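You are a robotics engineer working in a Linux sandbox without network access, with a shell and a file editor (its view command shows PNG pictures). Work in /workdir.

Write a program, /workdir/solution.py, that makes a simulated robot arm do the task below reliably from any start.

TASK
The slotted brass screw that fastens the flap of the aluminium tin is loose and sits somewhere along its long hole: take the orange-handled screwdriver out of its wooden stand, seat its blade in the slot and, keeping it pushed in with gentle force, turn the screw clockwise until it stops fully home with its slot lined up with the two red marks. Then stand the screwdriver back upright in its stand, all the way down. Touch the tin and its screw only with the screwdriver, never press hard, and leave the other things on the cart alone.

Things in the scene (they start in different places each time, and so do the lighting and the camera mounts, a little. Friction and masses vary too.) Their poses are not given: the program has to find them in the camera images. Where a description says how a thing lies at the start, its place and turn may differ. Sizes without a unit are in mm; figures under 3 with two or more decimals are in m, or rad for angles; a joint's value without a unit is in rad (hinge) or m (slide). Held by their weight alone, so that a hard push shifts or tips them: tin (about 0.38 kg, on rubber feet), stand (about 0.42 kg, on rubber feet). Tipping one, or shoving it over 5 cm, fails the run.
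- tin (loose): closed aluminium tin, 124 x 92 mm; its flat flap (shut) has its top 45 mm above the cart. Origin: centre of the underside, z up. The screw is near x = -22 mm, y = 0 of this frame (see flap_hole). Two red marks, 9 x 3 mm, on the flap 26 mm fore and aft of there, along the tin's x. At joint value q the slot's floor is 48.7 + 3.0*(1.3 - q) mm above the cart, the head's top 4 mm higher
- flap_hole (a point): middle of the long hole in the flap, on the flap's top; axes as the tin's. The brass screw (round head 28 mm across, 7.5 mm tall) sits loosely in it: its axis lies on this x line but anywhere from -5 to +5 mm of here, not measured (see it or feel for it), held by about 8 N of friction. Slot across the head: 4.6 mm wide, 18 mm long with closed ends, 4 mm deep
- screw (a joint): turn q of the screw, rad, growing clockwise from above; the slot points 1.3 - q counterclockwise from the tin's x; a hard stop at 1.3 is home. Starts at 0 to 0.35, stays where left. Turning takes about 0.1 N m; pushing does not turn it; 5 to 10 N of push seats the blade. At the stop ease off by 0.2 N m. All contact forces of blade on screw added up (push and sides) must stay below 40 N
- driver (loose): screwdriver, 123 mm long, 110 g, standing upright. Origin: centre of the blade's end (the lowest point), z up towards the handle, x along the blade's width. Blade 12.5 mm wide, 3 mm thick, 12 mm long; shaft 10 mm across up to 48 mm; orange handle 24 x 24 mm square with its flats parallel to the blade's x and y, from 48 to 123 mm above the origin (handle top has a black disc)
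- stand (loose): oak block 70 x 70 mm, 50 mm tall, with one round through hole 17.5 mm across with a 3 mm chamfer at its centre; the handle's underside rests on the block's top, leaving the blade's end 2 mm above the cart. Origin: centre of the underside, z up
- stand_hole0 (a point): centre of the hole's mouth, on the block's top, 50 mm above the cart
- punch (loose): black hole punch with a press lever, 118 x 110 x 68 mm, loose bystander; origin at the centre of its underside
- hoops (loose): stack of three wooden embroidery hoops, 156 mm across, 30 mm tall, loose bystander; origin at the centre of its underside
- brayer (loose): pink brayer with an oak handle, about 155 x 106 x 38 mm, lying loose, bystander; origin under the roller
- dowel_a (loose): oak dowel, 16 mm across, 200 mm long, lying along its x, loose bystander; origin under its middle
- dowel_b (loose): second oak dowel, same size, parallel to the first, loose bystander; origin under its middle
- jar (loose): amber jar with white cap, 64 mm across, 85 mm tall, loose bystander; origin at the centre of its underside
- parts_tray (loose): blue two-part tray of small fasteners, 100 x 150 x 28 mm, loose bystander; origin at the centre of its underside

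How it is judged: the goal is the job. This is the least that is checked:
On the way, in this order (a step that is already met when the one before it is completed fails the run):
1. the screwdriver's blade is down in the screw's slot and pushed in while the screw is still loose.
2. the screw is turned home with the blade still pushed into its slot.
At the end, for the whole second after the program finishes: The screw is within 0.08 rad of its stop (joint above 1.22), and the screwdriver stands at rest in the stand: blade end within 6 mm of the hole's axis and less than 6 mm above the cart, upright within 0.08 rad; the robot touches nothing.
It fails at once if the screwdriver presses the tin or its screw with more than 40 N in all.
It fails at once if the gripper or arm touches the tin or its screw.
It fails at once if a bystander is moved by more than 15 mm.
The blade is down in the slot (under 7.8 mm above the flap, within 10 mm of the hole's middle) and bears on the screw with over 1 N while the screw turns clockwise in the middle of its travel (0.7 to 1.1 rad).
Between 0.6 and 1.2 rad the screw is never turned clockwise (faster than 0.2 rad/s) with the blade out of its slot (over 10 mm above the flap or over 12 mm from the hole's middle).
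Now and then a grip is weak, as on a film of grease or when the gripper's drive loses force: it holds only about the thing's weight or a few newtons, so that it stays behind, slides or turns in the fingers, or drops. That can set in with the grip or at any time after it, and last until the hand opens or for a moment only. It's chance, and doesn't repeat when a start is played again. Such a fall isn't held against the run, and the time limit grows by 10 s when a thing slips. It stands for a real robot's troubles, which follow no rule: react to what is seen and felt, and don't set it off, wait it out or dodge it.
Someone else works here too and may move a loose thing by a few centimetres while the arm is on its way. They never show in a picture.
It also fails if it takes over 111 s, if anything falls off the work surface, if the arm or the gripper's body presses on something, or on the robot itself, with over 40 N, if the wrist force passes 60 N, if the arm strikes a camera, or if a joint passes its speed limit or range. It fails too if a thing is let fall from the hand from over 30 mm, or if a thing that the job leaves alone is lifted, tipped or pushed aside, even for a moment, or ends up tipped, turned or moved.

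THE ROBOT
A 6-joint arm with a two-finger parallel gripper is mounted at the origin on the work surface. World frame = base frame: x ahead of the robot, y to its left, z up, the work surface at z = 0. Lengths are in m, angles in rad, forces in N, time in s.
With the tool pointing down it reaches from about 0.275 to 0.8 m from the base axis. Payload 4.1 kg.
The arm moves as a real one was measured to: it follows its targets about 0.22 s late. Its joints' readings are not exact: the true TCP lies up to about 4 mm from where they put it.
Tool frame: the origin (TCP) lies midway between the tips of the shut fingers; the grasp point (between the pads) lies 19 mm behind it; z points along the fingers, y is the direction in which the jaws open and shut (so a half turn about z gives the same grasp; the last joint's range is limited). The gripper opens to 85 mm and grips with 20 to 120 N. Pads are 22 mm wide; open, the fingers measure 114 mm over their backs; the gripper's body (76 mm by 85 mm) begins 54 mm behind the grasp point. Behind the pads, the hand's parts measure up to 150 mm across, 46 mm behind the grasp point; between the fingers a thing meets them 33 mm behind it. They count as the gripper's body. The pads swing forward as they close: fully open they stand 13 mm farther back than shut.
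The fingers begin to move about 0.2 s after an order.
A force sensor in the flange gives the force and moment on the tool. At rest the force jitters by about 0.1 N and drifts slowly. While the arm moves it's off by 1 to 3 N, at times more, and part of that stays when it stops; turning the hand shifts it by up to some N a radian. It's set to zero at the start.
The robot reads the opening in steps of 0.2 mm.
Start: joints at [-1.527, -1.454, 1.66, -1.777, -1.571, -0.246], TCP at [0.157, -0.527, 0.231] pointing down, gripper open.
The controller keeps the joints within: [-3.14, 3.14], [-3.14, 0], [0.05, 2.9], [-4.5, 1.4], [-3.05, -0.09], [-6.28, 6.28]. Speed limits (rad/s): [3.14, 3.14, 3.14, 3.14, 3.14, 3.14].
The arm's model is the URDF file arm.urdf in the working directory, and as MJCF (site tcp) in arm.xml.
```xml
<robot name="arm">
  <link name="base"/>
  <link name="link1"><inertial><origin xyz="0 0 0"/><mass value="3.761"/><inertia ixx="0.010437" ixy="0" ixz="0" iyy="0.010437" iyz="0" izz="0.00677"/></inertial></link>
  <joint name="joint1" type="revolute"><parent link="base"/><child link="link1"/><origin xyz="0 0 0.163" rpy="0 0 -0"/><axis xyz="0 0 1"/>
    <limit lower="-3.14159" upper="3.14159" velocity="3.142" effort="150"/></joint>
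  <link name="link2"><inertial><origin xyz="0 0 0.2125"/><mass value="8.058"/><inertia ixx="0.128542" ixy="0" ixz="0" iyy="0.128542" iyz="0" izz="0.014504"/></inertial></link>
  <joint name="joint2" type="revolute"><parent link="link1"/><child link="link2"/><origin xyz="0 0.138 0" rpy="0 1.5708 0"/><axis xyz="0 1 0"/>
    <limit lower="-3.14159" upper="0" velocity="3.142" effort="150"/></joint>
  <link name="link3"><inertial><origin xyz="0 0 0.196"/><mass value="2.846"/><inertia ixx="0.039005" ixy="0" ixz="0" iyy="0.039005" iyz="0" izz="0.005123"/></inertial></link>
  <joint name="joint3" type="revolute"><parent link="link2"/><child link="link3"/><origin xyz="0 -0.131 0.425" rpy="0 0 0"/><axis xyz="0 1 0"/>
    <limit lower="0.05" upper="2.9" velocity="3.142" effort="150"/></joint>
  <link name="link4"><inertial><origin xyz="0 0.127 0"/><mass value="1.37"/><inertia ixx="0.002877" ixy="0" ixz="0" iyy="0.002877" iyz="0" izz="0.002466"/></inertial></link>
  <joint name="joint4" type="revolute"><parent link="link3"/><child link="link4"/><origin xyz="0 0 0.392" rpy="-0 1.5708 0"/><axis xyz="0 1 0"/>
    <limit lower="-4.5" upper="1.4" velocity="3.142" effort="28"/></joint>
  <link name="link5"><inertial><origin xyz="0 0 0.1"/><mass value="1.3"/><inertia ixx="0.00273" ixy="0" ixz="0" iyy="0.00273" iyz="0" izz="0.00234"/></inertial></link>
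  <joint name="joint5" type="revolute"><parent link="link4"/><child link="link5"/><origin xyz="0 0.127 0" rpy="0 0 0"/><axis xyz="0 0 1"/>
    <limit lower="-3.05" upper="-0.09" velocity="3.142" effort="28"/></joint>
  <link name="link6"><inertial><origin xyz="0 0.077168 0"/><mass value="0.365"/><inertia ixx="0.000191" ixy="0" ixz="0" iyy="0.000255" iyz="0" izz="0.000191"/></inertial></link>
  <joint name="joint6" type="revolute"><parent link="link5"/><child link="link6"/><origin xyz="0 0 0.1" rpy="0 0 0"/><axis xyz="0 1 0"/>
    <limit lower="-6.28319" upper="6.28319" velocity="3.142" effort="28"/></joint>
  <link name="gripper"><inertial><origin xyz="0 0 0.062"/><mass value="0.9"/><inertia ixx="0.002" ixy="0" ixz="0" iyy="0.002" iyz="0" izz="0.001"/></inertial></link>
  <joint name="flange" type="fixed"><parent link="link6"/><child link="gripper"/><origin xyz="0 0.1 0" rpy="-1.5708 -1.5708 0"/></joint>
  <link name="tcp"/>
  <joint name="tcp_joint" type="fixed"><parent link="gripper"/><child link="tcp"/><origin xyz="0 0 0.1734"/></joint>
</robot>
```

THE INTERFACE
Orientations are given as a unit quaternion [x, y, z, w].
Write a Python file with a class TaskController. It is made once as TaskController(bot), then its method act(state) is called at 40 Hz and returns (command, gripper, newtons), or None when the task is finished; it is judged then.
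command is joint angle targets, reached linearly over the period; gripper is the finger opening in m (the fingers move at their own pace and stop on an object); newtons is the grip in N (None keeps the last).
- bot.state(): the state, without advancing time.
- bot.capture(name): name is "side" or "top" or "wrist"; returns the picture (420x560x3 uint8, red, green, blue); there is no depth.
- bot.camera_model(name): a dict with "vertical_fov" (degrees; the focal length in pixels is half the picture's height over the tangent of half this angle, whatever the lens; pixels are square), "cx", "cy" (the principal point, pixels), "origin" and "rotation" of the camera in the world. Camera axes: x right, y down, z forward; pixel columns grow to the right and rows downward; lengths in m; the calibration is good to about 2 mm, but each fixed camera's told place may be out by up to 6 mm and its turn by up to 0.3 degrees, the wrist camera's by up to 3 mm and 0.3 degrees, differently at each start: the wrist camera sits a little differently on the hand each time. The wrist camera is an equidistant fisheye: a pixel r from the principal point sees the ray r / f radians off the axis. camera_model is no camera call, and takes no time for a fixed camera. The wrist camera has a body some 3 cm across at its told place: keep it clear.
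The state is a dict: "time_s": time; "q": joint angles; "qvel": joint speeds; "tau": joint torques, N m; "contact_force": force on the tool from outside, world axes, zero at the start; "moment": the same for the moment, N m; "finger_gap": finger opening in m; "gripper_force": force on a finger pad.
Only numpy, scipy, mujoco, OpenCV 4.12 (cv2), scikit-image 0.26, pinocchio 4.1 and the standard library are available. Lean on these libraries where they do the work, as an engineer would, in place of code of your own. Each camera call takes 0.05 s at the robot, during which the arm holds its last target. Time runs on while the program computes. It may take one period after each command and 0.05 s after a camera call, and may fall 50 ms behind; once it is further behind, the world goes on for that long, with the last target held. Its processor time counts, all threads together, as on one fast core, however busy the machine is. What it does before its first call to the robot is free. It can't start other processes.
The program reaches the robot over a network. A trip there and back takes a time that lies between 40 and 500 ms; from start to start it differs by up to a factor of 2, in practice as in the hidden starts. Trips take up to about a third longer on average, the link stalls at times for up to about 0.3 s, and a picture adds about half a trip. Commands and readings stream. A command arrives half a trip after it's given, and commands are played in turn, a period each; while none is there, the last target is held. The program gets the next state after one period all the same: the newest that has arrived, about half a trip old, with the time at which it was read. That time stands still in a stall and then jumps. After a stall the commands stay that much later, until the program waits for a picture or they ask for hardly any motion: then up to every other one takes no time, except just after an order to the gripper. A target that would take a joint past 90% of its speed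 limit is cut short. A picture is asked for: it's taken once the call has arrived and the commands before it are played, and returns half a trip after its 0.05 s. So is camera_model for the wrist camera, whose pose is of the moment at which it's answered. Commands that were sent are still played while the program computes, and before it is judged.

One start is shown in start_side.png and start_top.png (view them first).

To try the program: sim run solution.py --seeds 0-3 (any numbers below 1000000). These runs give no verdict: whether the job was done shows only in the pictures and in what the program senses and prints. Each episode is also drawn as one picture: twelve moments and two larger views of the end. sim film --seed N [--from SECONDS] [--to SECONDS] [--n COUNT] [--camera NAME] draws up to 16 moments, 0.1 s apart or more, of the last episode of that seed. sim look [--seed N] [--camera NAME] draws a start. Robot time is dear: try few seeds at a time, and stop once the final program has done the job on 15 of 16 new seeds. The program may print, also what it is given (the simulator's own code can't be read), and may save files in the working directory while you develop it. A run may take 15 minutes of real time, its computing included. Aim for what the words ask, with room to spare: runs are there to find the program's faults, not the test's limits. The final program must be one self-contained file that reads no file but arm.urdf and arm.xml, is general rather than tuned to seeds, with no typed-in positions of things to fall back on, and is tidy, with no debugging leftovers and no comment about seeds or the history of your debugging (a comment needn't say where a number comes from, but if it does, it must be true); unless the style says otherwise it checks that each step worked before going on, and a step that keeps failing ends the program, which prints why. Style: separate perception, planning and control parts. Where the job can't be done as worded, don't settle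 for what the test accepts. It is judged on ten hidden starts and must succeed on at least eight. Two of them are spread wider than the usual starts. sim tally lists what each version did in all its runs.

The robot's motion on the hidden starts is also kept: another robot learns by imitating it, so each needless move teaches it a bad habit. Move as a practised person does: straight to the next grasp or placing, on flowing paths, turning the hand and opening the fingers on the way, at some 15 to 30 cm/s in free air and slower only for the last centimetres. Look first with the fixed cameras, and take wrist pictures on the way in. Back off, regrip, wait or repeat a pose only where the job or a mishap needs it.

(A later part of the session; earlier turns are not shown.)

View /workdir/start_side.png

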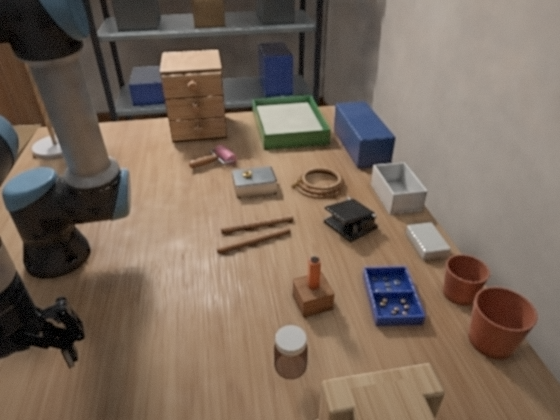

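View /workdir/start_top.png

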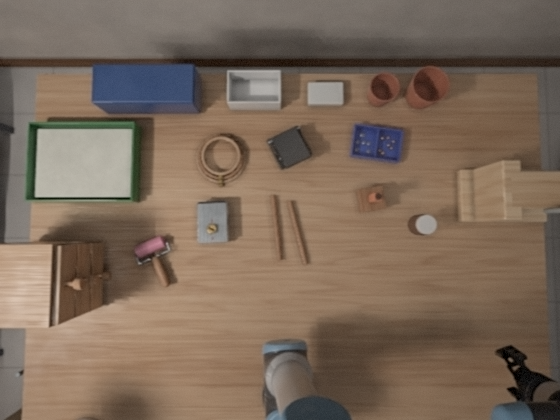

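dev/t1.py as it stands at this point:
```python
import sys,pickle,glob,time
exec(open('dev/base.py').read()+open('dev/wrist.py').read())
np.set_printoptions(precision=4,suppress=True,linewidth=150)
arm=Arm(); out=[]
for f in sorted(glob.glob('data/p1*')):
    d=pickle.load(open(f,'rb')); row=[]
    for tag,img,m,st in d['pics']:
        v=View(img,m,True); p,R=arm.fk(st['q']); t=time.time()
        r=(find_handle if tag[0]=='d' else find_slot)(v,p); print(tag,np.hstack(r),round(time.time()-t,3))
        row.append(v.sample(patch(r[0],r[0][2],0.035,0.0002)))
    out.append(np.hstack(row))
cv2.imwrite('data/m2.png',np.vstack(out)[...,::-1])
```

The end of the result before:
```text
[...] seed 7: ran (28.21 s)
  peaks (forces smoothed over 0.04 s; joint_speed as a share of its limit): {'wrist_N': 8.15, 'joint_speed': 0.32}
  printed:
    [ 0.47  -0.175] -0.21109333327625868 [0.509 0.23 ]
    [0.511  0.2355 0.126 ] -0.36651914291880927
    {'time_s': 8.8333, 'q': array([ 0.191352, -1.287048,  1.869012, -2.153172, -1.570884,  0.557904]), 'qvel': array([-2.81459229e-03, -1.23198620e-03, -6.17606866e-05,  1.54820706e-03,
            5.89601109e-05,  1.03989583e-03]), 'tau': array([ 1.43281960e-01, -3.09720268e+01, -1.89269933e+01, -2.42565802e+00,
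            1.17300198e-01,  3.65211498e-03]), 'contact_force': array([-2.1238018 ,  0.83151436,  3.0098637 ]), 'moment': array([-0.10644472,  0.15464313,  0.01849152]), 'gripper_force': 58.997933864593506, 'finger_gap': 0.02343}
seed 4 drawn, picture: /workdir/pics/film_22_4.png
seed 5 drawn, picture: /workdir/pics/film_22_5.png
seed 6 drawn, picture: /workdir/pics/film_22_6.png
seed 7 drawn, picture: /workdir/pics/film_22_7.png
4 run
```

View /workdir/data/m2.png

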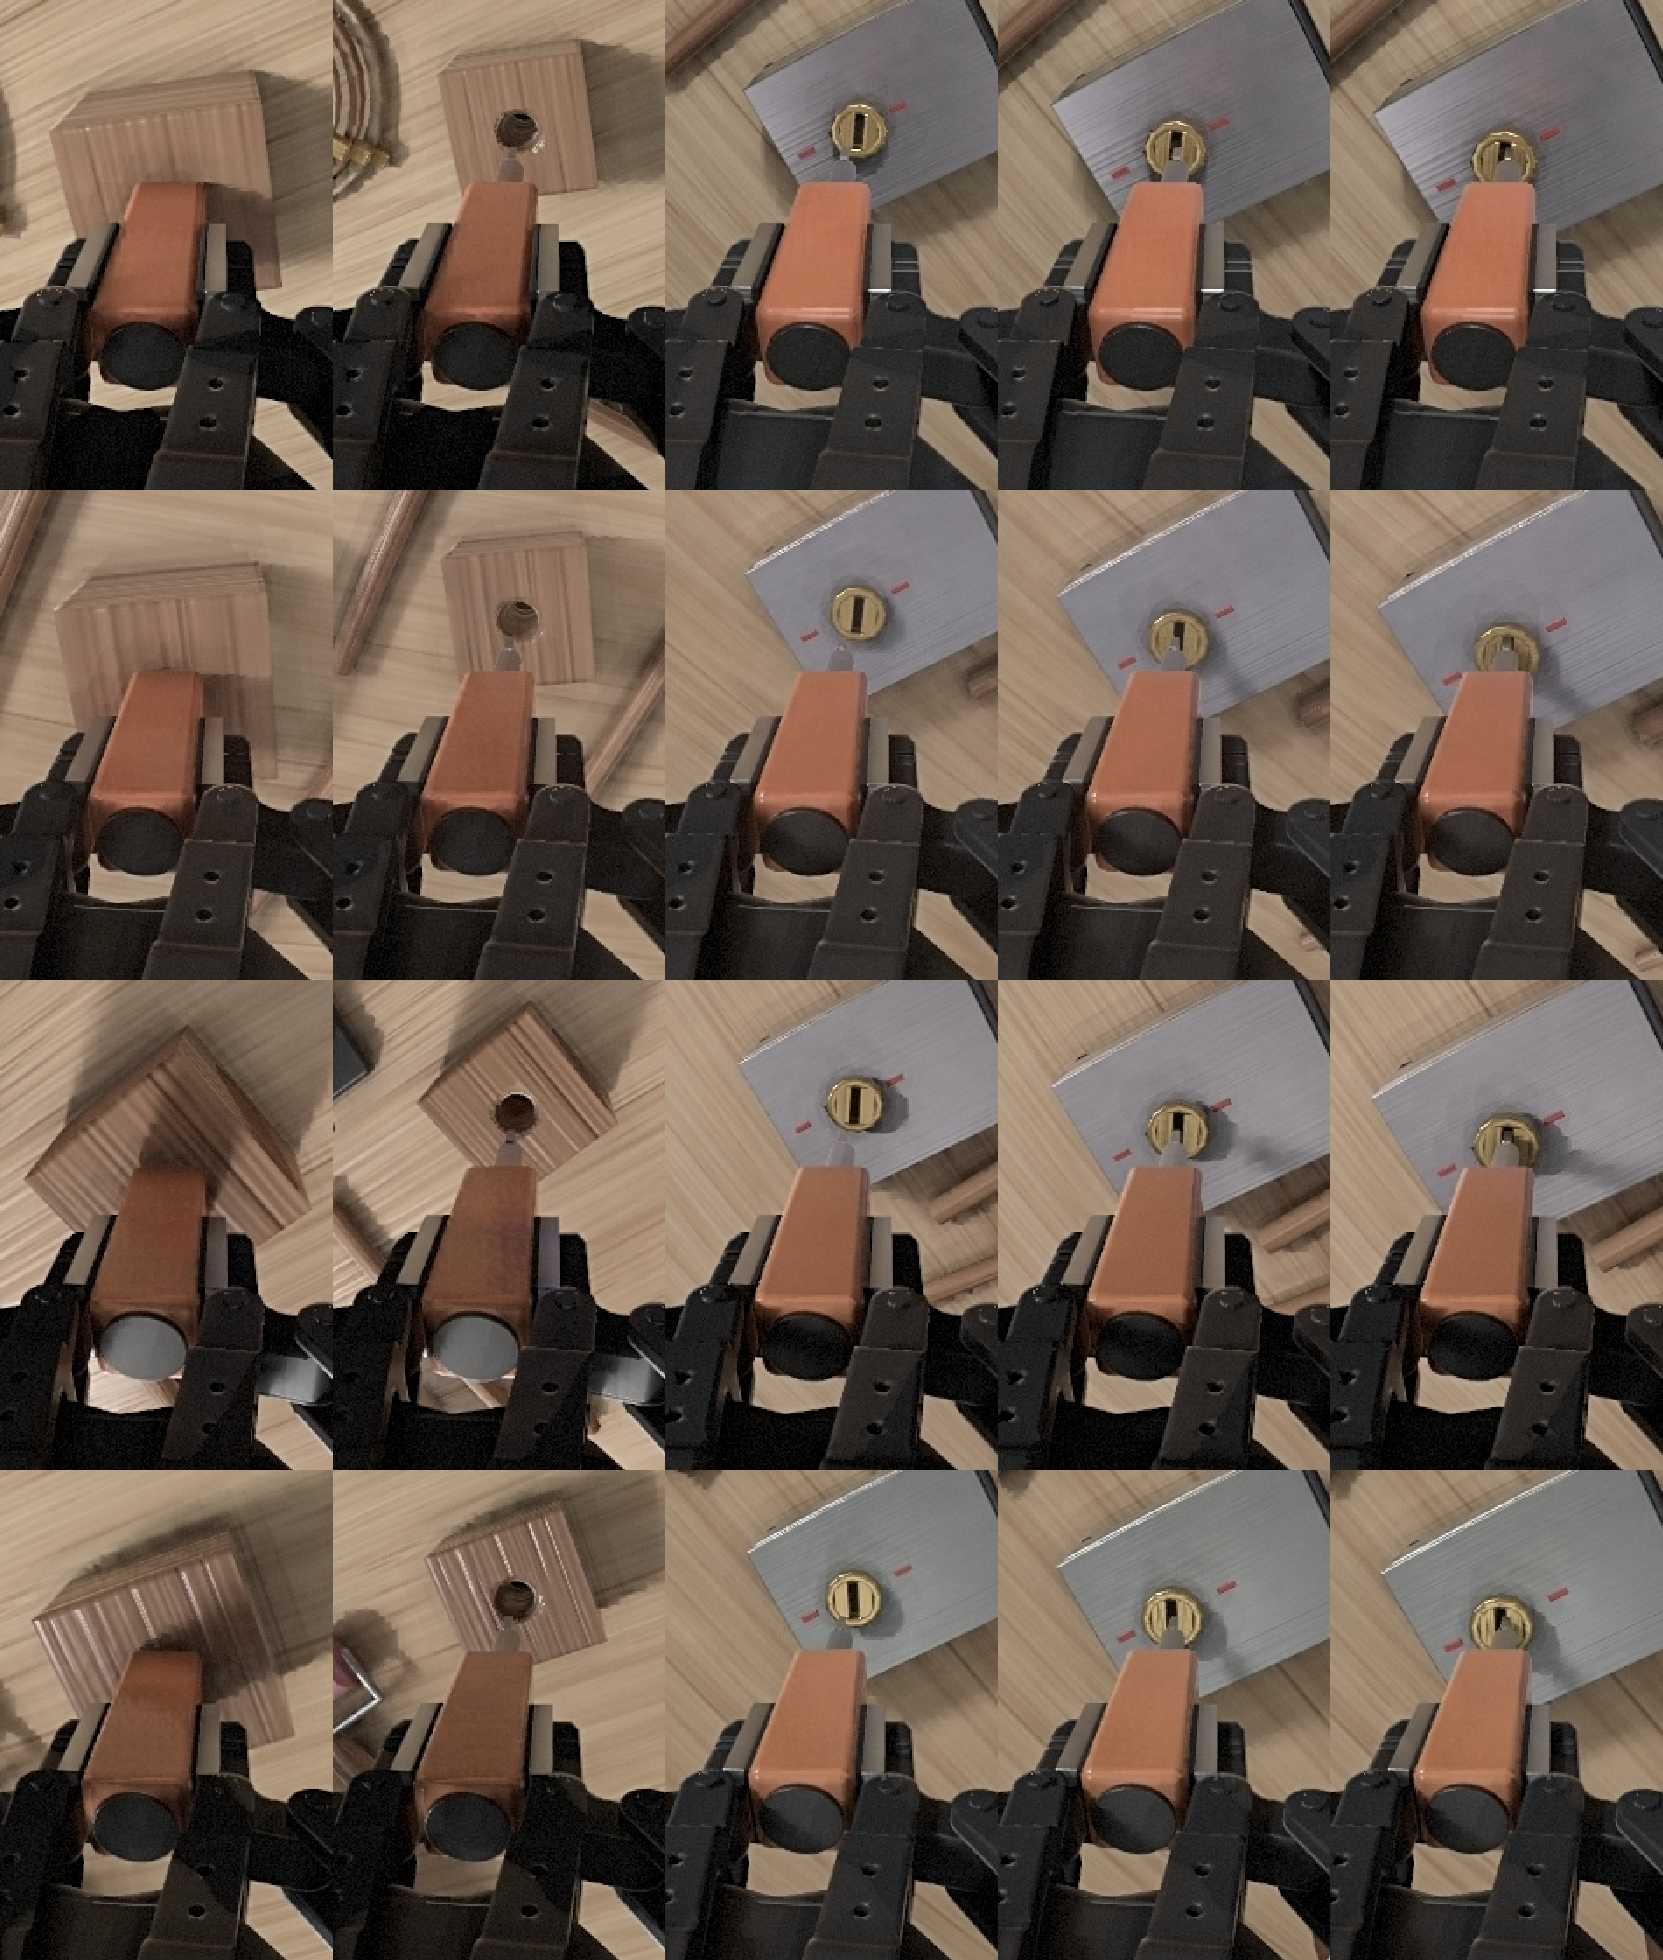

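```bash
cd /workdir; python3 - <<'E'
import pickle,glob,numpy as np
exec(open('/workdir/dev/base.py').read())
np.set_printoptions(precision=3,suppress=True,linewidth=170)
ds=[pickle.load(open(f,'rb')) for f in sorted(glob.glob('data/p2*'))]; arm=Arm()
cv2.imwrite('data/m2.png',np.vstack([np.hstack([cv2.resize(p[1][180:240,225:285],None,fx=6,fy=6,interpolation=cv2.INTER_CUBIC) for p in d['pics'][2:7]]) for d in ds])[...,::-1])
for d in ds[:4]:
  L=d['log']; z=np.array([l['p'][2] for l in L]); k0=np.where((z<0.143)&(np.arange(len(z))>450))[0]; kk=k0[np.argmin(z[k0])]
  for k in range(kk-9,kk+40,3):
    l=L[k];p,R=arm.fk(l['q']); print(k,round(l['time_s'],3),round(l['p'][2]*1e3,2),round(p[2]*1e3,2),l['contact_force'],l['moment'])
  print()
L=ds[0]['log']
for k in range(190,340,3):
    l=L[k];p,R=arm.fk(l['q']); print(k,round(l['time_s'],3),round(l['p'][2]*1e3,2),round(p[2]*1e3,2),l['contact_force'],l['moment'],l['finger_gap'],round(l['gripper_force'],1))
from scipy.optimize import least_squares
from scipy.signal import lfilter
for d in ds:
  L=d['log'][:125]; t=np.array([l['time_s'] for l in L]); q=np.array([l['q'] for l in L]); c=np.array([l['cmd'] for l in L])
  for j in (0,2,5):
    def r(x):
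        tt=np.arange(0,5,0.002); u=np.interp(tt-x[0],t[0]+np.arange(len(L))/40,c[:,j]-c[0,j])
        for T in x[1:]: a=np.exp(-0.002/T); u=lfilter([1-a],[1,-a],u)
        return np.interp(t,tt,u)-(q[:,j]-c[0,j])
    s=least_squares(r,[0.2,0.1,0.03],bounds=(1e-3,1)); print(j,s.x,np.abs(s.fun).max())
E
```

View /workdir/data/m2.png

```text
672 19.75 135.35 136.11 [ 0.072 -4.447 -0.16 ] [-0.287  0.013  0.187]
675 19.817 135.2 135.97 [-0.019 -4.47  -0.238] [-0.271  0.017  0.179]
678 19.892 135.05 135.82 [-0.263 -4.405 -0.435] [-0.279  0.019  0.176]
681 19.967 134.9 135.69 [-0.598 -4.296  1.014] [-0.223  0.117  0.176]
684 20.05 134.9 135.6 [-1.125 -4.064  2.653] [-0.144  0.279  0.18 ]
687 20.117 134.9 135.53 [-1.478 -3.782  3.852] [-0.075  0.414  0.18 ]
690 20.2 134.9 135.45 [-1.945 -3.608  5.572] [0.008 0.573 0.175]
693 20.267 134.9 135.38 [-2.233 -3.606  6.64 ] [0.051 0.702 0.185]
696 20.35 134.9 135.33 [-2.512 -3.441  7.627] [0.102 0.807 0.184]
699 20.408 134.9 135.31 [-2.74  -3.292  7.834] [0.123 0.844 0.176]
702 20.492 134.9 135.29 [-2.693 -3.376  8.309] [0.145 0.87  0.187]
705 20.567 134.9 135.29 [-2.708 -3.359  8.608] [0.134 0.9   0.194]
708 20.642 134.9 135.29 [-2.724 -3.308  8.532] [0.14  0.91  0.189]
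711 20.717 134.9 135.28 [-2.738 -3.199  8.603] [0.15  0.913 0.189]
714 20.8 134.9 135.28 [-2.781 -3.235  8.546] [0.147 0.912 0.183]
717 20.867 134.9 135.28 [-2.792 -3.247  8.482] [0.141 0.918 0.18 ]
720 20.933 134.9 135.28 [-2.644 -3.134  8.572] [0.158 0.903 0.183]

689 19.683 131.45 132.11 [ 4.995  0.437 -0.285] [ 0.065 -0.133  0.05 ]
692 19.758 131.3 131.96 [ 4.94   0.662 -0.676] [ 0.054 -0.133  0.051]
695 19.833 131.15 131.81 [ 4.82   0.496 -0.185] [ 0.069 -0.126  0.046]
698 19.908 131.0 131.68 [4.368 0.817 0.992] [ 0.091 -0.022  0.038]
701 19.975 131.0 131.63 [4.008 0.806 2.583] [0.107 0.13  0.054]
704 20.05 131.0 131.57 [3.698 0.796 3.843] [0.119 0.328 0.054]
707 20.142 131.0 131.49 [3.223 1.016 6.001] [0.135 0.511 0.053]
710 20.208 131.0 131.46 [2.683 0.872 6.888] [0.137 0.641 0.052]
713 20.283 131.0 131.43 [2.625 0.832 7.652] [0.136 0.711 0.054]
716 20.358 131.0 131.42 [2.35  0.668 7.966] [0.138 0.754 0.062]
719 20.433 131.0 131.41 [2.347 1.002 7.937] [0.147 0.769 0.064]
722 20.492 131.0 131.41 [2.242 0.914 8.081] [0.141 0.779 0.069]
725 20.583 131.0 131.4 [2.317 0.744 8.234] [0.14  0.794 0.056]
728 20.658 131.0 131.4 [2.288 0.791 8.218] [0.143 0.789 0.064]
731 20.742 131.0 131.4 [2.194 0.838 8.225] [0.148 0.793 0.059]
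734 20.8 131.0 131.4 [2.336 0.712 8.269] [0.143 0.805 0.057]
737 20.883 131.0 131.4 [2.27  0.934 8.118] [0.144 0.809 0.059]

725 22.233 131.4 132.24 [-5.538 -3.527 -0.163] [-0.02   0.278 -0.201]
728 22.308 131.25 132.09 [-5.451 -3.454 -0.21 ] [-0.019  0.266 -0.211]
731 22.383 131.1 131.94 [-5.265 -3.732  0.029] [-0.01   0.295 -0.219]
734 22.425 130.95 131.88 [-5.644 -3.658  0.87 ] [-0.008  0.379 -0.211]
737 22.533 130.95 131.78 [-6.457 -3.468  3.561] [ 0.025  0.674 -0.197]
740 22.592 130.95 131.72 [-7.03  -3.395  4.857] [ 0.049  0.829 -0.22 ]
743 22.683 130.95 131.64 [-7.771 -3.42   6.708] [ 0.074  1.068 -0.208]
746 22.758 130.95 131.58 [-8.209 -3.372  8.443] [ 0.101  1.272 -0.198]
749 22.833 130.95 131.52 [-8.576 -3.105  9.892] [ 0.102  1.437 -0.203]
752 22.9 130.95 131.49 [-9.141 -3.285 10.865] [ 0.127  1.529 -0.205]
755 22.983 130.95 131.47 [-9.272 -3.268 11.411] [ 0.116  1.611 -0.205]
758 23.058 130.95 131.47 [-9.329 -3.211 11.64 ] [ 0.131  1.616 -0.208]
761 23.125 130.95 131.46 [-9.184 -3.211 11.466] [ 0.127  1.636 -0.2  ]
764 23.208 130.95 131.46 [-9.316 -3.322 11.954] [ 0.124  1.656 -0.213]
767 23.283 130.95 131.45 [-9.322 -3.507 11.838] [ 0.125  1.657 -0.206]
770 23.35 130.95 131.46 [-9.308 -3.363 11.798] [ 0.125  1.663 -0.214]
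773 23.433 130.95 131.46 [-9.453 -3.329 11.841] [ 0.121  1.657 -0.208]

658 20.017 138.45 139.25 [-3.864 -0.046 -1.06 ] [-0.009  0.068  0.051]
661 20.092 138.3 139.1 [-3.71   0.173 -1.058] [-0.015  0.073  0.051]
664 20.167 138.15 138.95 [-3.758 -0.003 -0.945] [-0.     0.088  0.048]
667 20.242 138.0 138.85 [-3.969  0.392  0.482] [0.083 0.195 0.04 ]
670 20.3 138.0 138.79 [-4.28   0.554  1.658] [0.132 0.279 0.042]
673 20.383 138.0 138.7 [-4.675  0.531  2.935] [0.215 0.42  0.054]
676 20.467 138.0 138.62 [-4.987  0.912  4.459] [0.313 0.543 0.046]
679 20.533 138.0 138.55 [-5.35   1.043  5.691] [0.378 0.652 0.06 ]
682 20.617 138.0 138.48 [-5.696  1.07   6.817] [0.452 0.758 0.056]
685 20.692 138.0 138.45 [-5.886  1.396  7.519] [0.495 0.828 0.056]
688 20.758 138.0 138.43 [-6.023  1.232  7.611] [0.52  0.86  0.074]
691 20.842 138.0 138.42 [-5.951  1.245  7.89 ] [0.534 0.866 0.06 ]
694 20.917 138.0 138.42 [-6.03   1.619  8.046] [0.529 0.883 0.064]
697 20.992 138.0 138.42 [-5.997  1.343  7.934] [0.534 0.886 0.061]
700 21.067 138.0 138.41 [-6.028  1.267  8.068] [0.535 0.88  0.057]
703 21.142 138.0 138.41 [-6.056  1.414  8.162] [0.538 0.881 0.055]
706 21.217 138.0 138.41 [-6.171  1.36   7.999] [0.54  0.902 0.067]

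190 5.717 142.56 169.82 [-1.512 -2.571  0.531] [-0.168  0.074  0.114] 0.08498700000000001 0.0
193 5.808 137.13 168.04 [-1.668 -3.078  1.051] [-0.175  0.076  0.133] 0.082644 0.0
196 5.883 135.0 164.38 [-1.685 -2.374  1.088] [-0.111  0.089  0.094] 0.072846 0.0
199 5.95 133.61 159.77 [-1.808 -2.223  1.07 ] [-0.101  0.072  0.086] 0.063474 0.0
202 6.042 129.81 152.09 [-0.365 -2.511  0.117] [-0.106  0.049  0.069] 0.055167 0.0
205 6.108 124.19 146.6 [-1.322 -1.613 -0.365] [-0.091  0.071  0.074] 0.054954 0.0
208 6.167 117.32 142.61 [-1.126 -1.587  0.082] [-0.1    0.067  0.066] 0.054954 0.0
211 6.258 109.78 138.26 [-1.275 -1.406 -0.051] [-0.089  0.056  0.057] 0.054954 0.0
214 6.333 102.14 135.11 [-1.472 -1.504  0.551] [-0.06   0.068  0.07 ] 0.054954 0.0
217 6.408 94.99 131.26 [-1.141 -1.512  0.618] [-0.061  0.066  0.064] 0.054954 0.0
220 6.483 88.89 126.37 [-0.643 -1.851  0.532] [-0.068  0.021  0.037] 0.054954 0.0
223 6.567 84.42 119.7 [-1.059 -1.666  0.428] [-0.076  0.072  0.066] 0.054954 0.0
226 6.642 82.16 112.93 [-0.753 -1.396  0.661] [-0.089  0.036  0.042] 0.054954 0.0
229 6.7 82.0 107.47 [-1.201 -1.129  1.079] [-0.081  0.043  0.043] 0.054954 0.0
232 6.792 82.0 99.13 [-1.37  -1.792 -0.244] [-0.082  0.05   0.061] 0.054954 0.0
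235 6.858 82.0 93.75 [-1.225 -0.983 -0.462] [-0.078  0.071  0.066] 0.054954 0.0
238 6.925 82.0 89.37 [-1.309 -1.401 -0.406] [-0.071  0.059  0.067] 0.054954 0.0
241 7.0 82.0 86.05 [-1.062 -1.256 -0.201] [-0.068  0.049  0.055] 0.054954 0.0
244 7.092 82.0 83.84 [-1.459 -1.675  0.284] [-0.091  0.06   0.068] 0.054954 0.0
247 7.167 82.0 82.95 [-1.593 -1.545  0.379] [-0.084  0.053  0.062] 0.054954 0.0
250 7.233 82.0 82.52 [-1.39  -1.747 -0.   ] [-0.086  0.059  0.067] 0.054954 0.0
253 7.3 82.0 82.29 [-1.281 -1.828  0.152] [-0.095  0.064  0.067] 0.051546 0.0
256 7.392 82.0 82.12 [-1.279 -1.806 -0.147] [-0.103  0.072  0.065] 0.038127 0.0
259 7.467 82.0 82.06 [-0.796 -0.781  0.718] [ 0.22  -0.134  0.081] 0.026838 0.8
262 7.542 82.0 82.15 [-2.091 -1.576  1.663] [-0.13   0.258  0.063] 0.02343 58.7
265 7.592 82.0 82.15 [-2.042 -1.657  1.89 ] [-0.137  0.276  0.066] 0.02343 58.7
268 7.675 82.0 82.14 [-1.995 -1.706  1.951] [-0.128  0.292  0.063] 0.02343 58.7
271 7.758 82.0 82.15 [-2.021 -1.586  1.845] [-0.123  0.301  0.056] 0.02343 58.7
274 7.833 82.0 82.15 [-2.104 -1.611  2.07 ] [-0.134  0.292  0.062] 0.02343 58.7
277 7.9 82.0 82.14 [-2.14  -1.469  2.032] [-0.125  0.299  0.068] 0.02343 58.7
280 7.983 82.0 82.15 [-2.24  -1.662  1.957] [-0.129  0.299  0.056] 0.02343 58.7
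283 8.058 82.0 82.15 [-2.149 -1.407  2.022] [-0.136  0.306  0.069] 0.02343 58.7
286 8.142 82.0 82.14 [-2.101 -1.697  1.788] [-0.134  0.299  0.075] 0.02343 58.7
289 8.208 82.0 82.15 [-2.157 -1.723  2.214] [-0.128  0.297  0.06 ] 0.02343 58.7
292 8.283 82.0 82.15 [-2.219 -1.651  1.992] [-0.138  0.306  0.072] 0.02343 58.7
295 8.358 82.0 82.15 [-2.144 -1.528  1.959] [-0.125  0.297  0.07 ] 0.02343 58.7
298 8.433 82.0 82.14 [-2.062 -1.638  2.191] [-0.136  0.296  0.067] 0.02343 58.7
301 8.983 83.46 82.15 [-2.054 -1.642  1.93 ] [-0.127  0.295  0.057] 0.02343 58.7
304 9.058 90.39 82.15 [-2.079 -1.558  1.973] [-0.131  0.301  0.057] 0.02343 58.7
307 9.133 101.66 82.15 [-1.995 -1.574  1.855] [-0.126  0.307  0.067] 0.02343 58.7
310 9.2 115.73 82.15 [-1.922 -1.679  1.819] [-0.128  0.278  0.067] 0.02343 58.7
313 9.292 131.08 82.62 [-1.262 -1.721 -1.403] [-0.079  0.059  0.071] 0.02343 58.7
316 9.358 146.18 84.88 [-0.894 -1.22  -1.412] [-0.101  0.045  0.055] 0.02343 58.7
319 9.425 159.49 89.42 [-1.489 -1.229 -2.382] [-0.113  0.053  0.055] 0.02343 58.7
322 9.508 169.48 98.69 [-1.333 -1.808 -2.109] [-0.116  0.053  0.062] 0.02343 58.7
325 9.592 174.63 111.42 [-1.631 -1.801 -1.05 ] [-0.086  0.047  0.066] 0.02343 58.7
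328 9.658 175.0 123.13 [-1.104 -1.973 -1.044] [-0.103  0.047  0.058] 0.02343 58.7
331 9.733 175.0 136.74 [-0.494 -1.377 -0.904] [-0.1    0.035  0.055] 0.02343 58.7
334 9.817 175.0 150.74 [-1.681 -1.544 -0.957] [-0.1    0.051  0.067] 0.02343 58.7
337 9.883 175.0 159.78 [-1.653 -1.223 -0.516] [-0.118  0.05   0.058] 0.02343 58.7
0 [0.658 0.158 0.158] 0.007428943061881466
2 [0.799 0.078 0.078] 0.006250869835485201
5 [0.763 0.106 0.106] 0.0016138182520069669
0 [0.637 0.09  0.09 ] 0.0006199485795829809
2 [0.632 0.093 0.093] 0.0006772599607016774
5 [0.627 0.095 0.095] 0.0002956948683920206
0 [1.    0.194 0.194] 0.01322933143224414
2 [1.    0.202 0.202] 0.01127258897090519
5 [1.  0.2 0.2] 0.0026898239299154927
0 [0.981 0.11  0.11 ] 0.01017845890495091
2 [0.908 0.142 0.142] 0.016693967907484647
5 [1.  0.1 0.1] 0.00667843443233106
```

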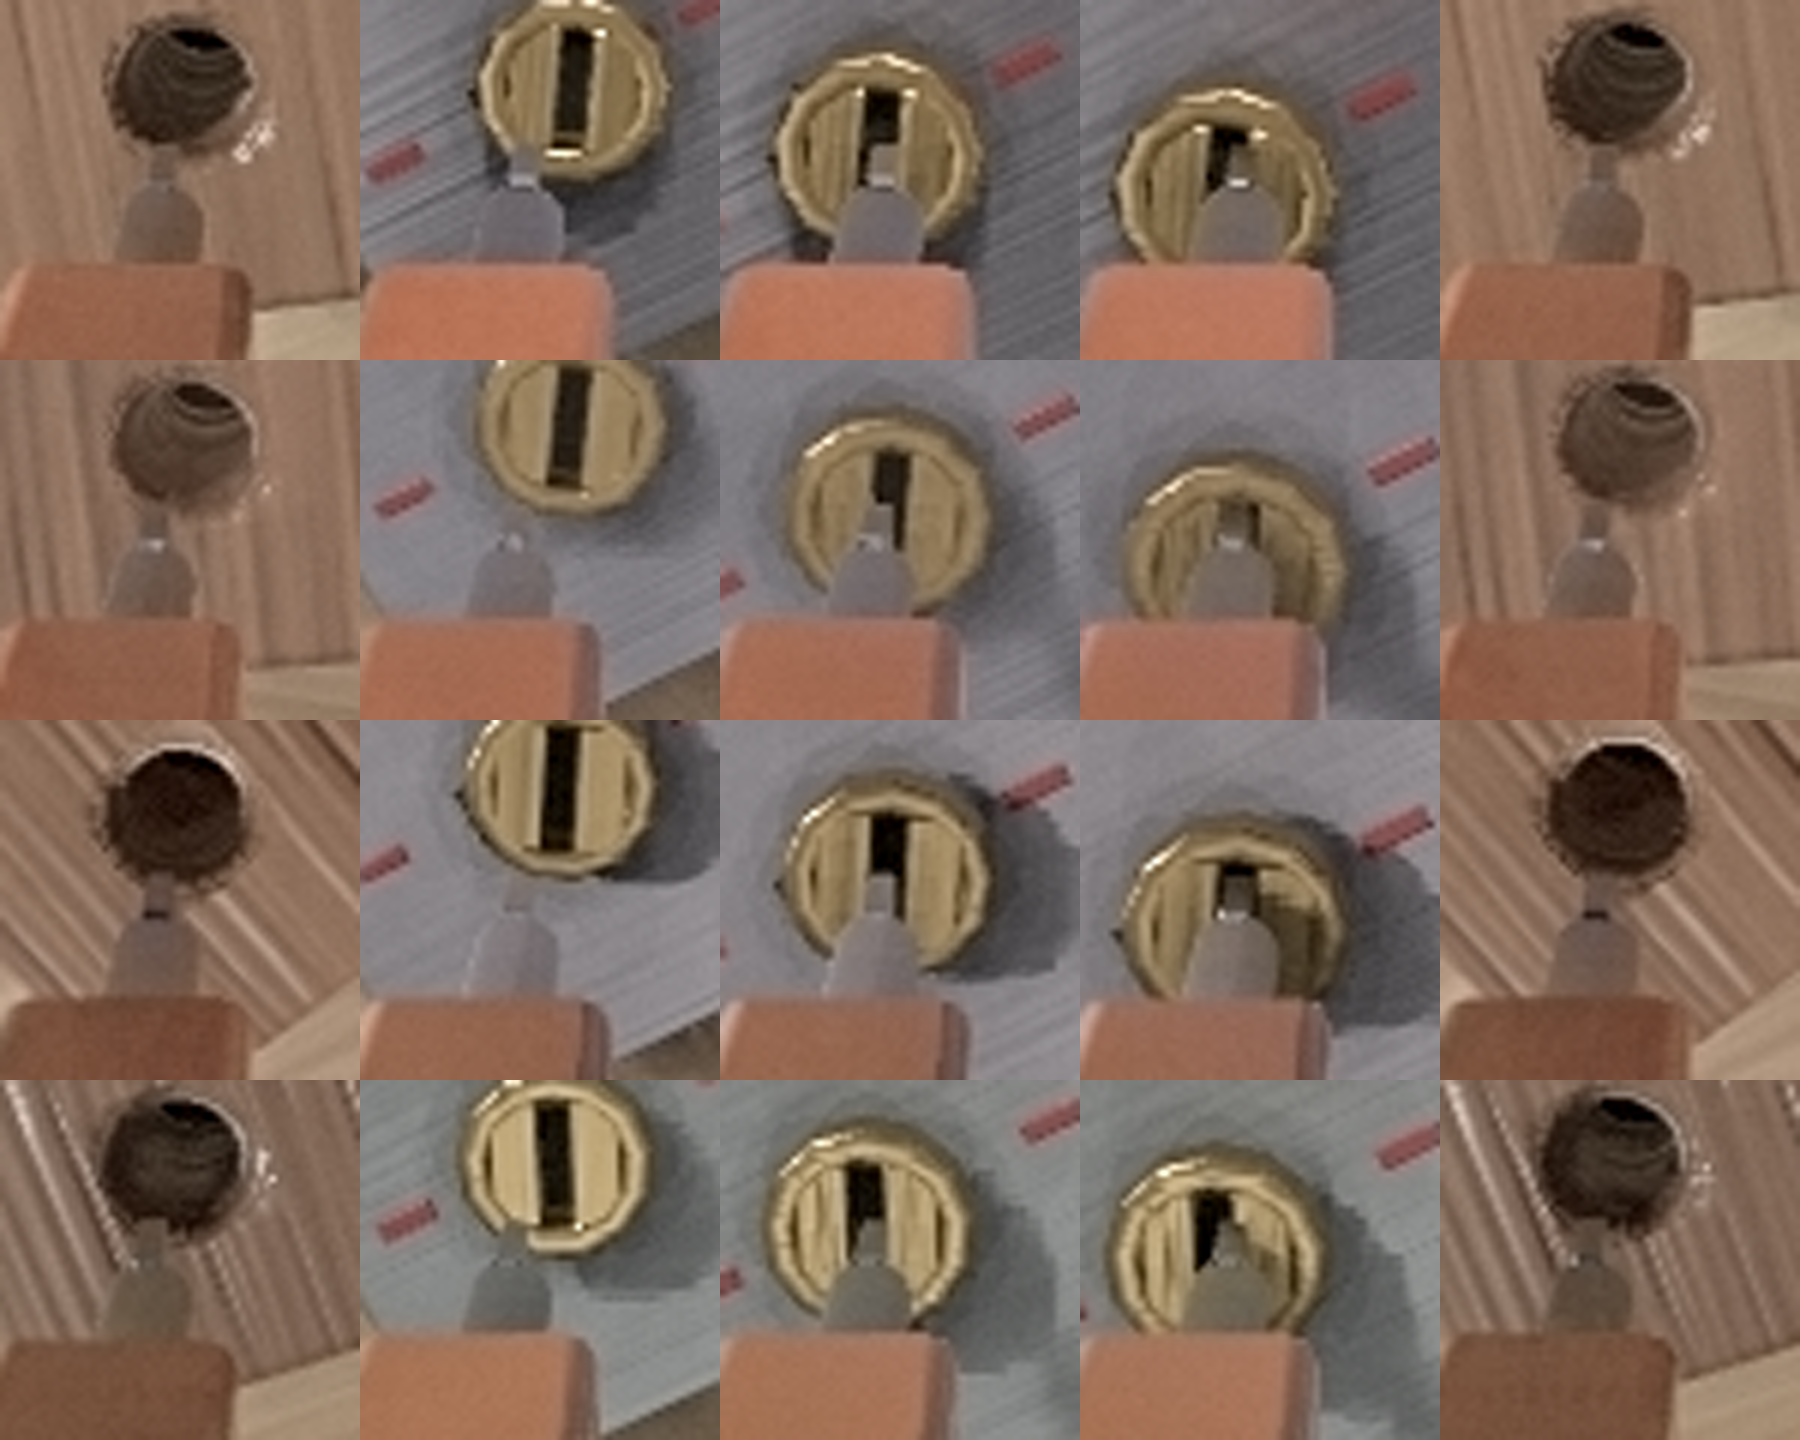

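```bash
cd /workdir; python3 - <<'E'
import pickle,glob,numpy as np
exec(open('/workdir/dev/base.py').read())
np.set_printoptions(precision=3,suppress=True,linewidth=190)
ds=[pickle.load(open(f,'rb')) for f in sorted(glob.glob('data/p2*'))]; arm=Arm()
for d in ds[1:3]:
  L=d['log']
  for k in list(range(340,520,8))+list(range(len(L)-150,len(L),10)):
    l=L[k];p,R=arm.fk(l['q']); print(k,round(l['time_s'],2),'yaw %.2f q6 %.2f v6 %.2f tau6 %.3f'%(np.arctan2(R[1,0],R[0,0]),l['q'][5],l['qvel'][5],l['tau'][5]),R.T@l['contact_force'],R.T@l['moment'],l['tau'][:5])
  print(np.std([l['tau'] for l in L[270:298]],0),np.std([l['moment'] for l in L[270:298]],0))
E
```

```text
340 10.21 yaw 0.39 q6 -0.65 v6 -0.20 tau6 -0.001 [4.743 2.222 0.812] [-0.105  0.132 -0.054] [  0.643 -26.888 -22.42   -2.593   0.029]
348 10.4 yaw 0.49 q6 -0.69 v6 -0.19 tau6 0.025 [3.894 1.927 1.107] [-0.093  0.12  -0.056] [ -0.084 -25.238 -22.682  -2.609   0.011]
356 10.61 yaw 0.59 q6 -0.73 v6 -0.16 tau6 0.041 [3.688 2.865 1.265] [-0.065  0.136 -0.058] [ -0.946 -24.007 -22.77   -2.627  -0.017]
364 10.81 yaw 0.68 q6 -0.76 v6 -0.11 tau6 0.062 [3.813 3.567 1.341] [-0.074  0.154 -0.06 ] [ -1.802 -23.419 -22.823  -2.653  -0.045]
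372 11.01 yaw 0.73 q6 -0.77 v6 -0.04 tau6 0.067 [3.967 2.815 0.864] [-0.057  0.158 -0.059] [ -2.301 -23.183 -22.608  -2.643  -0.058]
380 11.57 yaw 0.75 q6 -0.78 v6 -0.00 tau6 0.003 [3.664 3.439 0.949] [-0.116  0.125 -0.046] [ -0.022 -23.739 -22.26   -2.614   0.014]
388 11.78 yaw 0.75 q6 -0.78 v6 0.00 tau6 0.006 [3.703 3.455 0.934] [-0.114  0.124 -0.051] [ -0.031 -23.275 -21.981  -2.646   0.007]
396 11.98 yaw 0.75 q6 -0.78 v6 0.00 tau6 -0.003 [3.974 3.293 0.229] [-0.112  0.121 -0.047] [ -0.116 -22.392 -21.328  -2.685   0.015]
404 12.18 yaw 0.75 q6 -0.78 v6 0.00 tau6 -0.001 [4.235 3.088 0.623] [-0.108  0.15  -0.06 ] [  0.04  -25.06  -22.305  -2.575   0.014]
412 12.38 yaw 0.75 q6 -0.78 v6 0.00 tau6 -0.001 [3.908 3.295 0.124] [-0.116  0.137 -0.049] [  0.081 -26.032 -22.335  -2.558   0.009]
420 12.96 yaw 0.75 q6 -0.78 v6 -0.00 tau6 -0.008 [3.838 3.039 0.692] [-0.111  0.123 -0.048] [  0.001 -25.047 -21.714  -2.616   0.008]
428 13.15 yaw 0.75 q6 -0.78 v6 0.00 tau6 -0.003 [3.916 3.035 0.503] [-0.111  0.124 -0.053] [ -0.015 -24.743 -21.391  -2.626   0.005]
436 13.36 yaw 0.75 q6 -0.78 v6 -0.00 tau6 -0.000 [3.939 2.897 0.517] [-0.113  0.136 -0.061] [ -0.007 -24.952 -21.511  -2.62    0.012]
444 13.55 yaw 0.75 q6 -0.78 v6 -0.00 tau6 0.003 [3.859 3.261 0.87 ] [-0.115  0.129 -0.057] [  0.024 -25.516 -21.933  -2.599   0.013]
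452 13.76 yaw 0.75 q6 -0.78 v6 0.00 tau6 0.003 [4.03  3.149 0.68 ] [-0.107  0.135 -0.058] [  0.004 -25.305 -21.649  -2.604   0.013]
460 13.96 yaw 0.75 q6 -0.78 v6 0.00 tau6 -0.002 [4.22  3.094 0.674] [-0.111  0.13  -0.065] [  0.002 -25.219 -21.556  -2.615   0.014]
468 14.16 yaw 0.75 q6 -0.78 v6 0.00 tau6 0.002 [4.327 3.348 0.625] [-0.114  0.131 -0.055] [ -0.002 -25.171 -21.502  -2.618   0.018]
476 14.35 yaw 0.75 q6 -0.78 v6 -0.00 tau6 0.004 [4.246 3.216 0.61 ] [-0.117  0.149 -0.054] [ -0.003 -25.191 -21.512  -2.618   0.017]
484 14.56 yaw 0.75 q6 -0.78 v6 0.00 tau6 -0.002 [4.301 3.23  0.506] [-0.118  0.148 -0.06 ] [  0.    -25.217 -21.521  -2.616   0.01 ]
492 14.76 yaw 0.75 q6 -0.78 v6 -0.00 tau6 0.001 [4.112 3.378 0.42 ] [-0.12   0.131 -0.055] [  0.001 -25.226 -21.511  -2.616   0.015]
500 14.96 yaw 0.75 q6 -0.78 v6 0.00 tau6 0.005 [3.944 3.35  0.557] [-0.109  0.141 -0.046] [ -0.001 -25.241 -21.508  -2.613   0.009]
508 15.16 yaw 0.75 q6 -0.78 v6 0.00 tau6 0.004 [3.892 3.437 0.885] [-0.121  0.133 -0.057] [ -0.005 -25.246 -21.499  -2.613   0.007]
516 15.36 yaw 0.75 q6 -0.78 v6 0.00 tau6 -0.002 [3.899 3.46  0.75 ] [-0.12   0.135 -0.066] [  0.002 -25.259 -21.488  -2.613   0.011]
702 20.0 yaw 0.75 q6 -0.78 v6 0.00 tau6 -0.002 [ 3.414  1.988 -2.973] [ 0.204 -0.073 -0.047] [ -0.251 -23.913 -20.237  -2.635  -0.077]
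712 20.25 yaw 0.75 q6 -0.78 v6 -0.00 tau6 0.002 [ 2.372  1.095 -7.376] [ 0.559 -0.405 -0.059] [ -0.433 -21.978 -19.058  -2.686  -0.084]
722 20.49 yaw 0.75 q6 -0.78 v6 -0.00 tau6 0.002 [ 2.27   0.857 -8.08 ] [ 0.633 -0.476 -0.069] [ -0.474 -21.611 -18.831  -2.715  -0.083]
732 20.77 yaw 0.75 q6 -0.78 v6 0.00 tau6 -0.004 [ 2.244  1.023 -8.074] [ 0.646 -0.497 -0.063] [ -0.473 -21.56  -18.804  -2.713  -0.088]
742 21.01 yaw 0.75 q6 -0.78 v6 -0.00 tau6 -0.001 [ 2.339  0.94  -8.066] [ 0.647 -0.484 -0.07 ] [ -0.472 -21.559 -18.801  -2.716  -0.086]
752 21.26 yaw 0.75 q6 -0.78 v6 -0.00 tau6 -0.002 [ 2.269  0.832 -8.169] [ 0.646 -0.498 -0.058] [ -0.469 -21.555 -18.803  -2.71   -0.08 ]
762 21.88 yaw 0.75 q6 -0.78 v6 -0.00 tau6 -0.001 [ 2.096  0.957 -8.294] [ 0.65  -0.491 -0.058] [ -0.473 -21.625 -18.87   -2.706  -0.083]
772 22.13 yaw 0.75 q6 -0.78 v6 0.00 tau6 -0.006 [3.696 2.958 2.014] [-0.126  0.128 -0.052] [  0.101 -27.271 -23.456  -2.509   0.014]
782 22.38 yaw 0.75 q6 -0.78 v6 -0.00 tau6 0.002 [4.365 3.621 1.196] [-0.117  0.144 -0.043] [ -0.082 -23.082 -20.15   -2.711   0.013]
792 22.63 yaw 0.74 q6 -0.77 v6 0.04 tau6 0.055 [4.192 2.492 1.076] [-0.029  0.174 -0.046] [ -2.095 -23.514 -21.834  -2.673  -0.049]
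802 22.88 yaw 0.67 q6 -0.75 v6 0.11 tau6 0.057 [4.19  2.932 0.494] [-0.055  0.174 -0.056] [ -1.65  -24.046 -22.598  -2.64   -0.047]
812 23.12 yaw 0.57 q6 -0.72 v6 0.17 tau6 0.040 [4.225 1.25  1.67 ] [-0.028  0.138 -0.046] [ -0.6   -25.002 -22.784  -2.633  -0.008]
822 23.39 yaw 0.43 q6 -0.67 v6 0.21 tau6 0.004 [4.075 2.129 1.178] [-0.072  0.138 -0.04 ] [  0.482 -26.556 -22.522  -2.603   0.02 ]
832 23.63 yaw 0.30 q6 -0.62 v6 0.19 tau6 -0.044 [3.946 1.773 1.541] [-0.086  0.131 -0.042] [  1.35  -28.754 -22.045  -2.591   0.047]
842 23.88 yaw 0.22 q6 -0.58 v6 0.11 tau6 -0.099 [3.822 1.638 0.53 ] [-0.11   0.14  -0.034] [  2.143 -30.681 -21.42   -2.577   0.07 ]
[0.117 3.168 1.492 0.111 0.003 0.003] [0.007 0.008 0.006]
340 11.12 yaw -0.42 q6 0.03 v6 -0.45 tau6 -0.155 [-2.161  1.714  0.68 ] [-0.063 -0.021  0.039] [  0.699 -39.511 -22.016  -2.618   0.026]
348 11.32 yaw -0.30 q6 -0.08 v6 -0.61 tau6 -0.159 [-2.589  1.622  0.872] [-0.082 -0.031  0.041] [  0.869 -37.648 -21.973  -2.609   0.035]
356 11.53 yaw -0.13 q6 -0.21 v6 -0.73 tau6 -0.076 [-3.013  1.252  0.862] [-0.074 -0.059  0.056] [  0.585 -34.611 -22.39   -2.599   0.024]
364 11.72 yaw 0.05 q6 -0.37 v6 -0.78 tau6 -0.015 [-3.147  0.937  1.129] [-0.047 -0.104  0.089] [  0.351 -31.4   -22.67   -2.604   0.02 ]
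372 11.92 yaw 0.25 q6 -0.52 v6 -0.78 tau6 0.044 [-3.834  1.42   0.815] [-0.039 -0.127  0.1  ] [  0.123 -28.34  -22.852  -2.616   0.015]
380 12.12 yaw 0.45 q6 -0.68 v6 -0.72 tau6 0.096 [-5.316  0.548  0.824] [-0.006 -0.152  0.132] [ -0.173 -25.228 -23.006  -2.623   0.007]
388 12.22 yaw 0.55 q6 -0.75 v6 -0.68 tau6 0.113 [-5.373 -0.054  0.753] [-0.022 -0.163  0.137] [ -0.335 -23.875 -23.054  -2.635  -0.   ]
396 12.53 yaw 0.78 q6 -0.92 v6 -0.33 tau6 0.477 [-5.418 -1.242  1.371] [ 0.11  -0.143  0.166] [ -3.167 -18.79  -24.371  -2.729  -0.079]
404 12.72 yaw 0.86 q6 -0.97 v6 -0.31 tau6 -0.007 [-6.138 -1.407  1.458] [ 0.002 -0.157  0.185] [  0.29  -21.055 -22.354  -2.628   0.022]
412 12.93 yaw 0.94 q6 -1.03 v6 -0.22 tau6 0.172 [-6.43  -1.704  1.167] [ 0.059 -0.17   0.194] [ -1.183 -18.979 -23.027  -2.665  -0.025]
420 13.77 yaw 1.00 q6 -1.07 v6 -0.00 tau6 0.008 [-6.305 -1.251  1.278] [ 0.009 -0.185  0.204] [ -0.004 -19.453 -22.37   -2.636   0.009]
428 13.97 yaw 1.00 q6 -1.07 v6 0.00 tau6 0.003 [-6.603 -1.255  1.211] [ 0.022 -0.19   0.213] [  0.013 -18.679 -21.837  -2.686   0.016]
436 14.18 yaw 1.00 q6 -1.07 v6 0.01 tau6 0.008 [-5.972 -1.692  0.381] [ 0.032 -0.192  0.218] [  0.037 -18.464 -21.54   -2.713   0.018]
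444 14.38 yaw 1.00 q6 -1.07 v6 0.01 tau6 -0.010 [-6.448 -1.6    0.784] [ 0.017 -0.171  0.203] [ -0.011 -21.162 -22.575  -2.582   0.01 ]
452 15.41 yaw 1.00 q6 -1.06 v6 0.00 tau6 0.001 [-6.153 -1.775  0.336] [ 0.006 -0.193  0.212] [ -0.003 -20.734 -21.786  -2.635   0.008]
460 15.61 yaw 1.00 q6 -1.06 v6 0.00 tau6 0.002 [-6.248 -1.864  0.522] [ 0.005 -0.19   0.204] [  0.001 -20.742 -21.786  -2.636   0.018]
468 15.8 yaw 1.00 q6 -1.06 v6 -0.00 tau6 -0.002 [-6.102 -1.582  0.542] [ 0.019 -0.18   0.208] [ -0.015 -20.45  -21.458  -2.66    0.013]
476 16.01 yaw 1.00 q6 -1.06 v6 0.00 tau6 -0.001 [-6.311 -1.512  0.719] [ 0.016 -0.192  0.208] [ -0.001 -20.785 -21.699  -2.638   0.014]
484 16.21 yaw 1.00 q6 -1.06 v6 -0.00 tau6 0.002 [-6.265 -1.694  0.617] [ 0.02  -0.187  0.222] [  0.024 -21.198 -21.975  -2.619   0.008]
492 16.41 yaw 1.00 q6 -1.06 v6 0.00 tau6 0.002 [-6.295 -1.913  0.711] [ 0.013 -0.188  0.22 ] [  0.    -20.993 -21.695  -2.625   0.016]
500 16.61 yaw 1.00 q6 -1.06 v6 0.00 tau6 -0.002 [-6.359 -1.652  0.759] [ 0.022 -0.188  0.222] [  0.001 -20.927 -21.619  -2.633   0.011]
508 16.81 yaw 1.00 q6 -1.06 v6 0.00 tau6 0.001 [-6.248 -1.668  0.811] [ 0.007 -0.194  0.213] [ -0.003 -20.867 -21.557  -2.638   0.009]
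516 17.01 yaw 1.00 q6 -1.06 v6 -0.00 tau6 0.002 [-6.384 -1.511  0.681] [ 0.007 -0.186  0.219] [ -0.007 -20.905 -21.58   -2.632   0.009]
767 23.28 yaw 1.00 q6 -1.06 v6 0.00 tau6 -0.002 [ -8.009  -5.903 -11.846] [ 1.458 -0.797  0.206] [ -0.722 -16.081 -17.983  -2.917  -0.129]
777 23.53 yaw 1.00 q6 -1.06 v6 0.00 tau6 -0.000 [ -7.876  -5.94  -11.752] [ 1.448 -0.807  0.217] [ -0.728 -16.064 -17.971  -2.917  -0.131]
787 23.77 yaw 1.00 q6 -1.06 v6 -0.00 tau6 -0.005 [ -7.879  -5.992 -11.876] [ 1.456 -0.8    0.204] [ -0.731 -16.063 -17.974  -2.918  -0.133]
797 24.66 yaw 1.00 q6 -1.06 v6 0.00 tau6 -0.002 [ -7.789  -5.941 -11.709] [ 1.447 -0.8    0.209] [ -0.724 -16.059 -17.973  -2.922  -0.127]
807 24.9 yaw 1.00 q6 -1.06 v6 0.00 tau6 0.002 [-6.494 -3.255 -0.418] [ 0.539 -0.379  0.213] [ -0.286 -21.599 -22.553  -2.858  -0.058]
817 25.16 yaw 1.00 q6 -1.06 v6 0.00 tau6 0.001 [-5.203 -1.971  2.057] [ 0.045 -0.16   0.212] [  0.016 -21.098 -22.35   -2.613   0.014]
827 25.4 yaw 0.99 q6 -1.06 v6 0.02 tau6 0.080 [-5.763 -1.92   1.27 ] [ 0.068 -0.146  0.207] [ -0.691 -18.279 -20.646  -2.745   0.001]
837 25.64 yaw 0.96 q6 -1.04 v6 0.20 tau6 0.192 [-5.793 -2.621  1.873] [ 0.103 -0.138  0.194] [ -1.382 -19.143 -22.757  -2.693  -0.027]
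847 25.89 yaw 0.84 q6 -0.96 v6 0.42 tau6 0.171 [-5.959 -2.021  0.883] [ 0.088 -0.157  0.187] [ -1.015 -20.574 -23.06   -2.662  -0.019]
857 26.15 yaw 0.65 q6 -0.82 v6 0.62 tau6 0.121 [-6.063 -0.942  1.409] [ 0.048 -0.154  0.191] [ -0.487 -22.965 -23.039  -2.653  -0.006]
867 26.41 yaw 0.45 q6 -0.68 v6 0.59 tau6 0.238 [-5.18  -1.518  1.647] [ 0.064 -0.153  0.159] [ -1.197 -24.567 -23.695  -2.666  -0.027]
877 26.66 yaw 0.23 q6 -0.50 v6 0.77 tau6 0.048 [-5.027 -0.017  1.864] [ 0.004 -0.135  0.125] [ -0.001 -28.775 -22.917  -2.618   0.002]
887 26.91 yaw -0.02 q6 -0.30 v6 0.78 tau6 -0.053 [-4.445  0.993  1.346] [-0.043 -0.106  0.116] [  0.483 -32.869 -22.515  -2.605   0.014]
897 27.16 yaw -0.25 q6 -0.12 v6 0.67 tau6 -0.140 [-3.055  0.378  1.159] [-0.037 -0.077  0.085] [  0.754 -36.702 -22.146  -2.609   0.028]
907 27.41 yaw -0.42 q6 0.03 v6 0.47 tau6 -0.210 [-3.351  1.07   1.41 ] [-0.042 -0.031  0.072] [  0.992 -39.88  -21.705  -2.615   0.038]
[0.053 2.05  1.539 0.05  0.049 0.003] [0.017 0.098 0.009]
```

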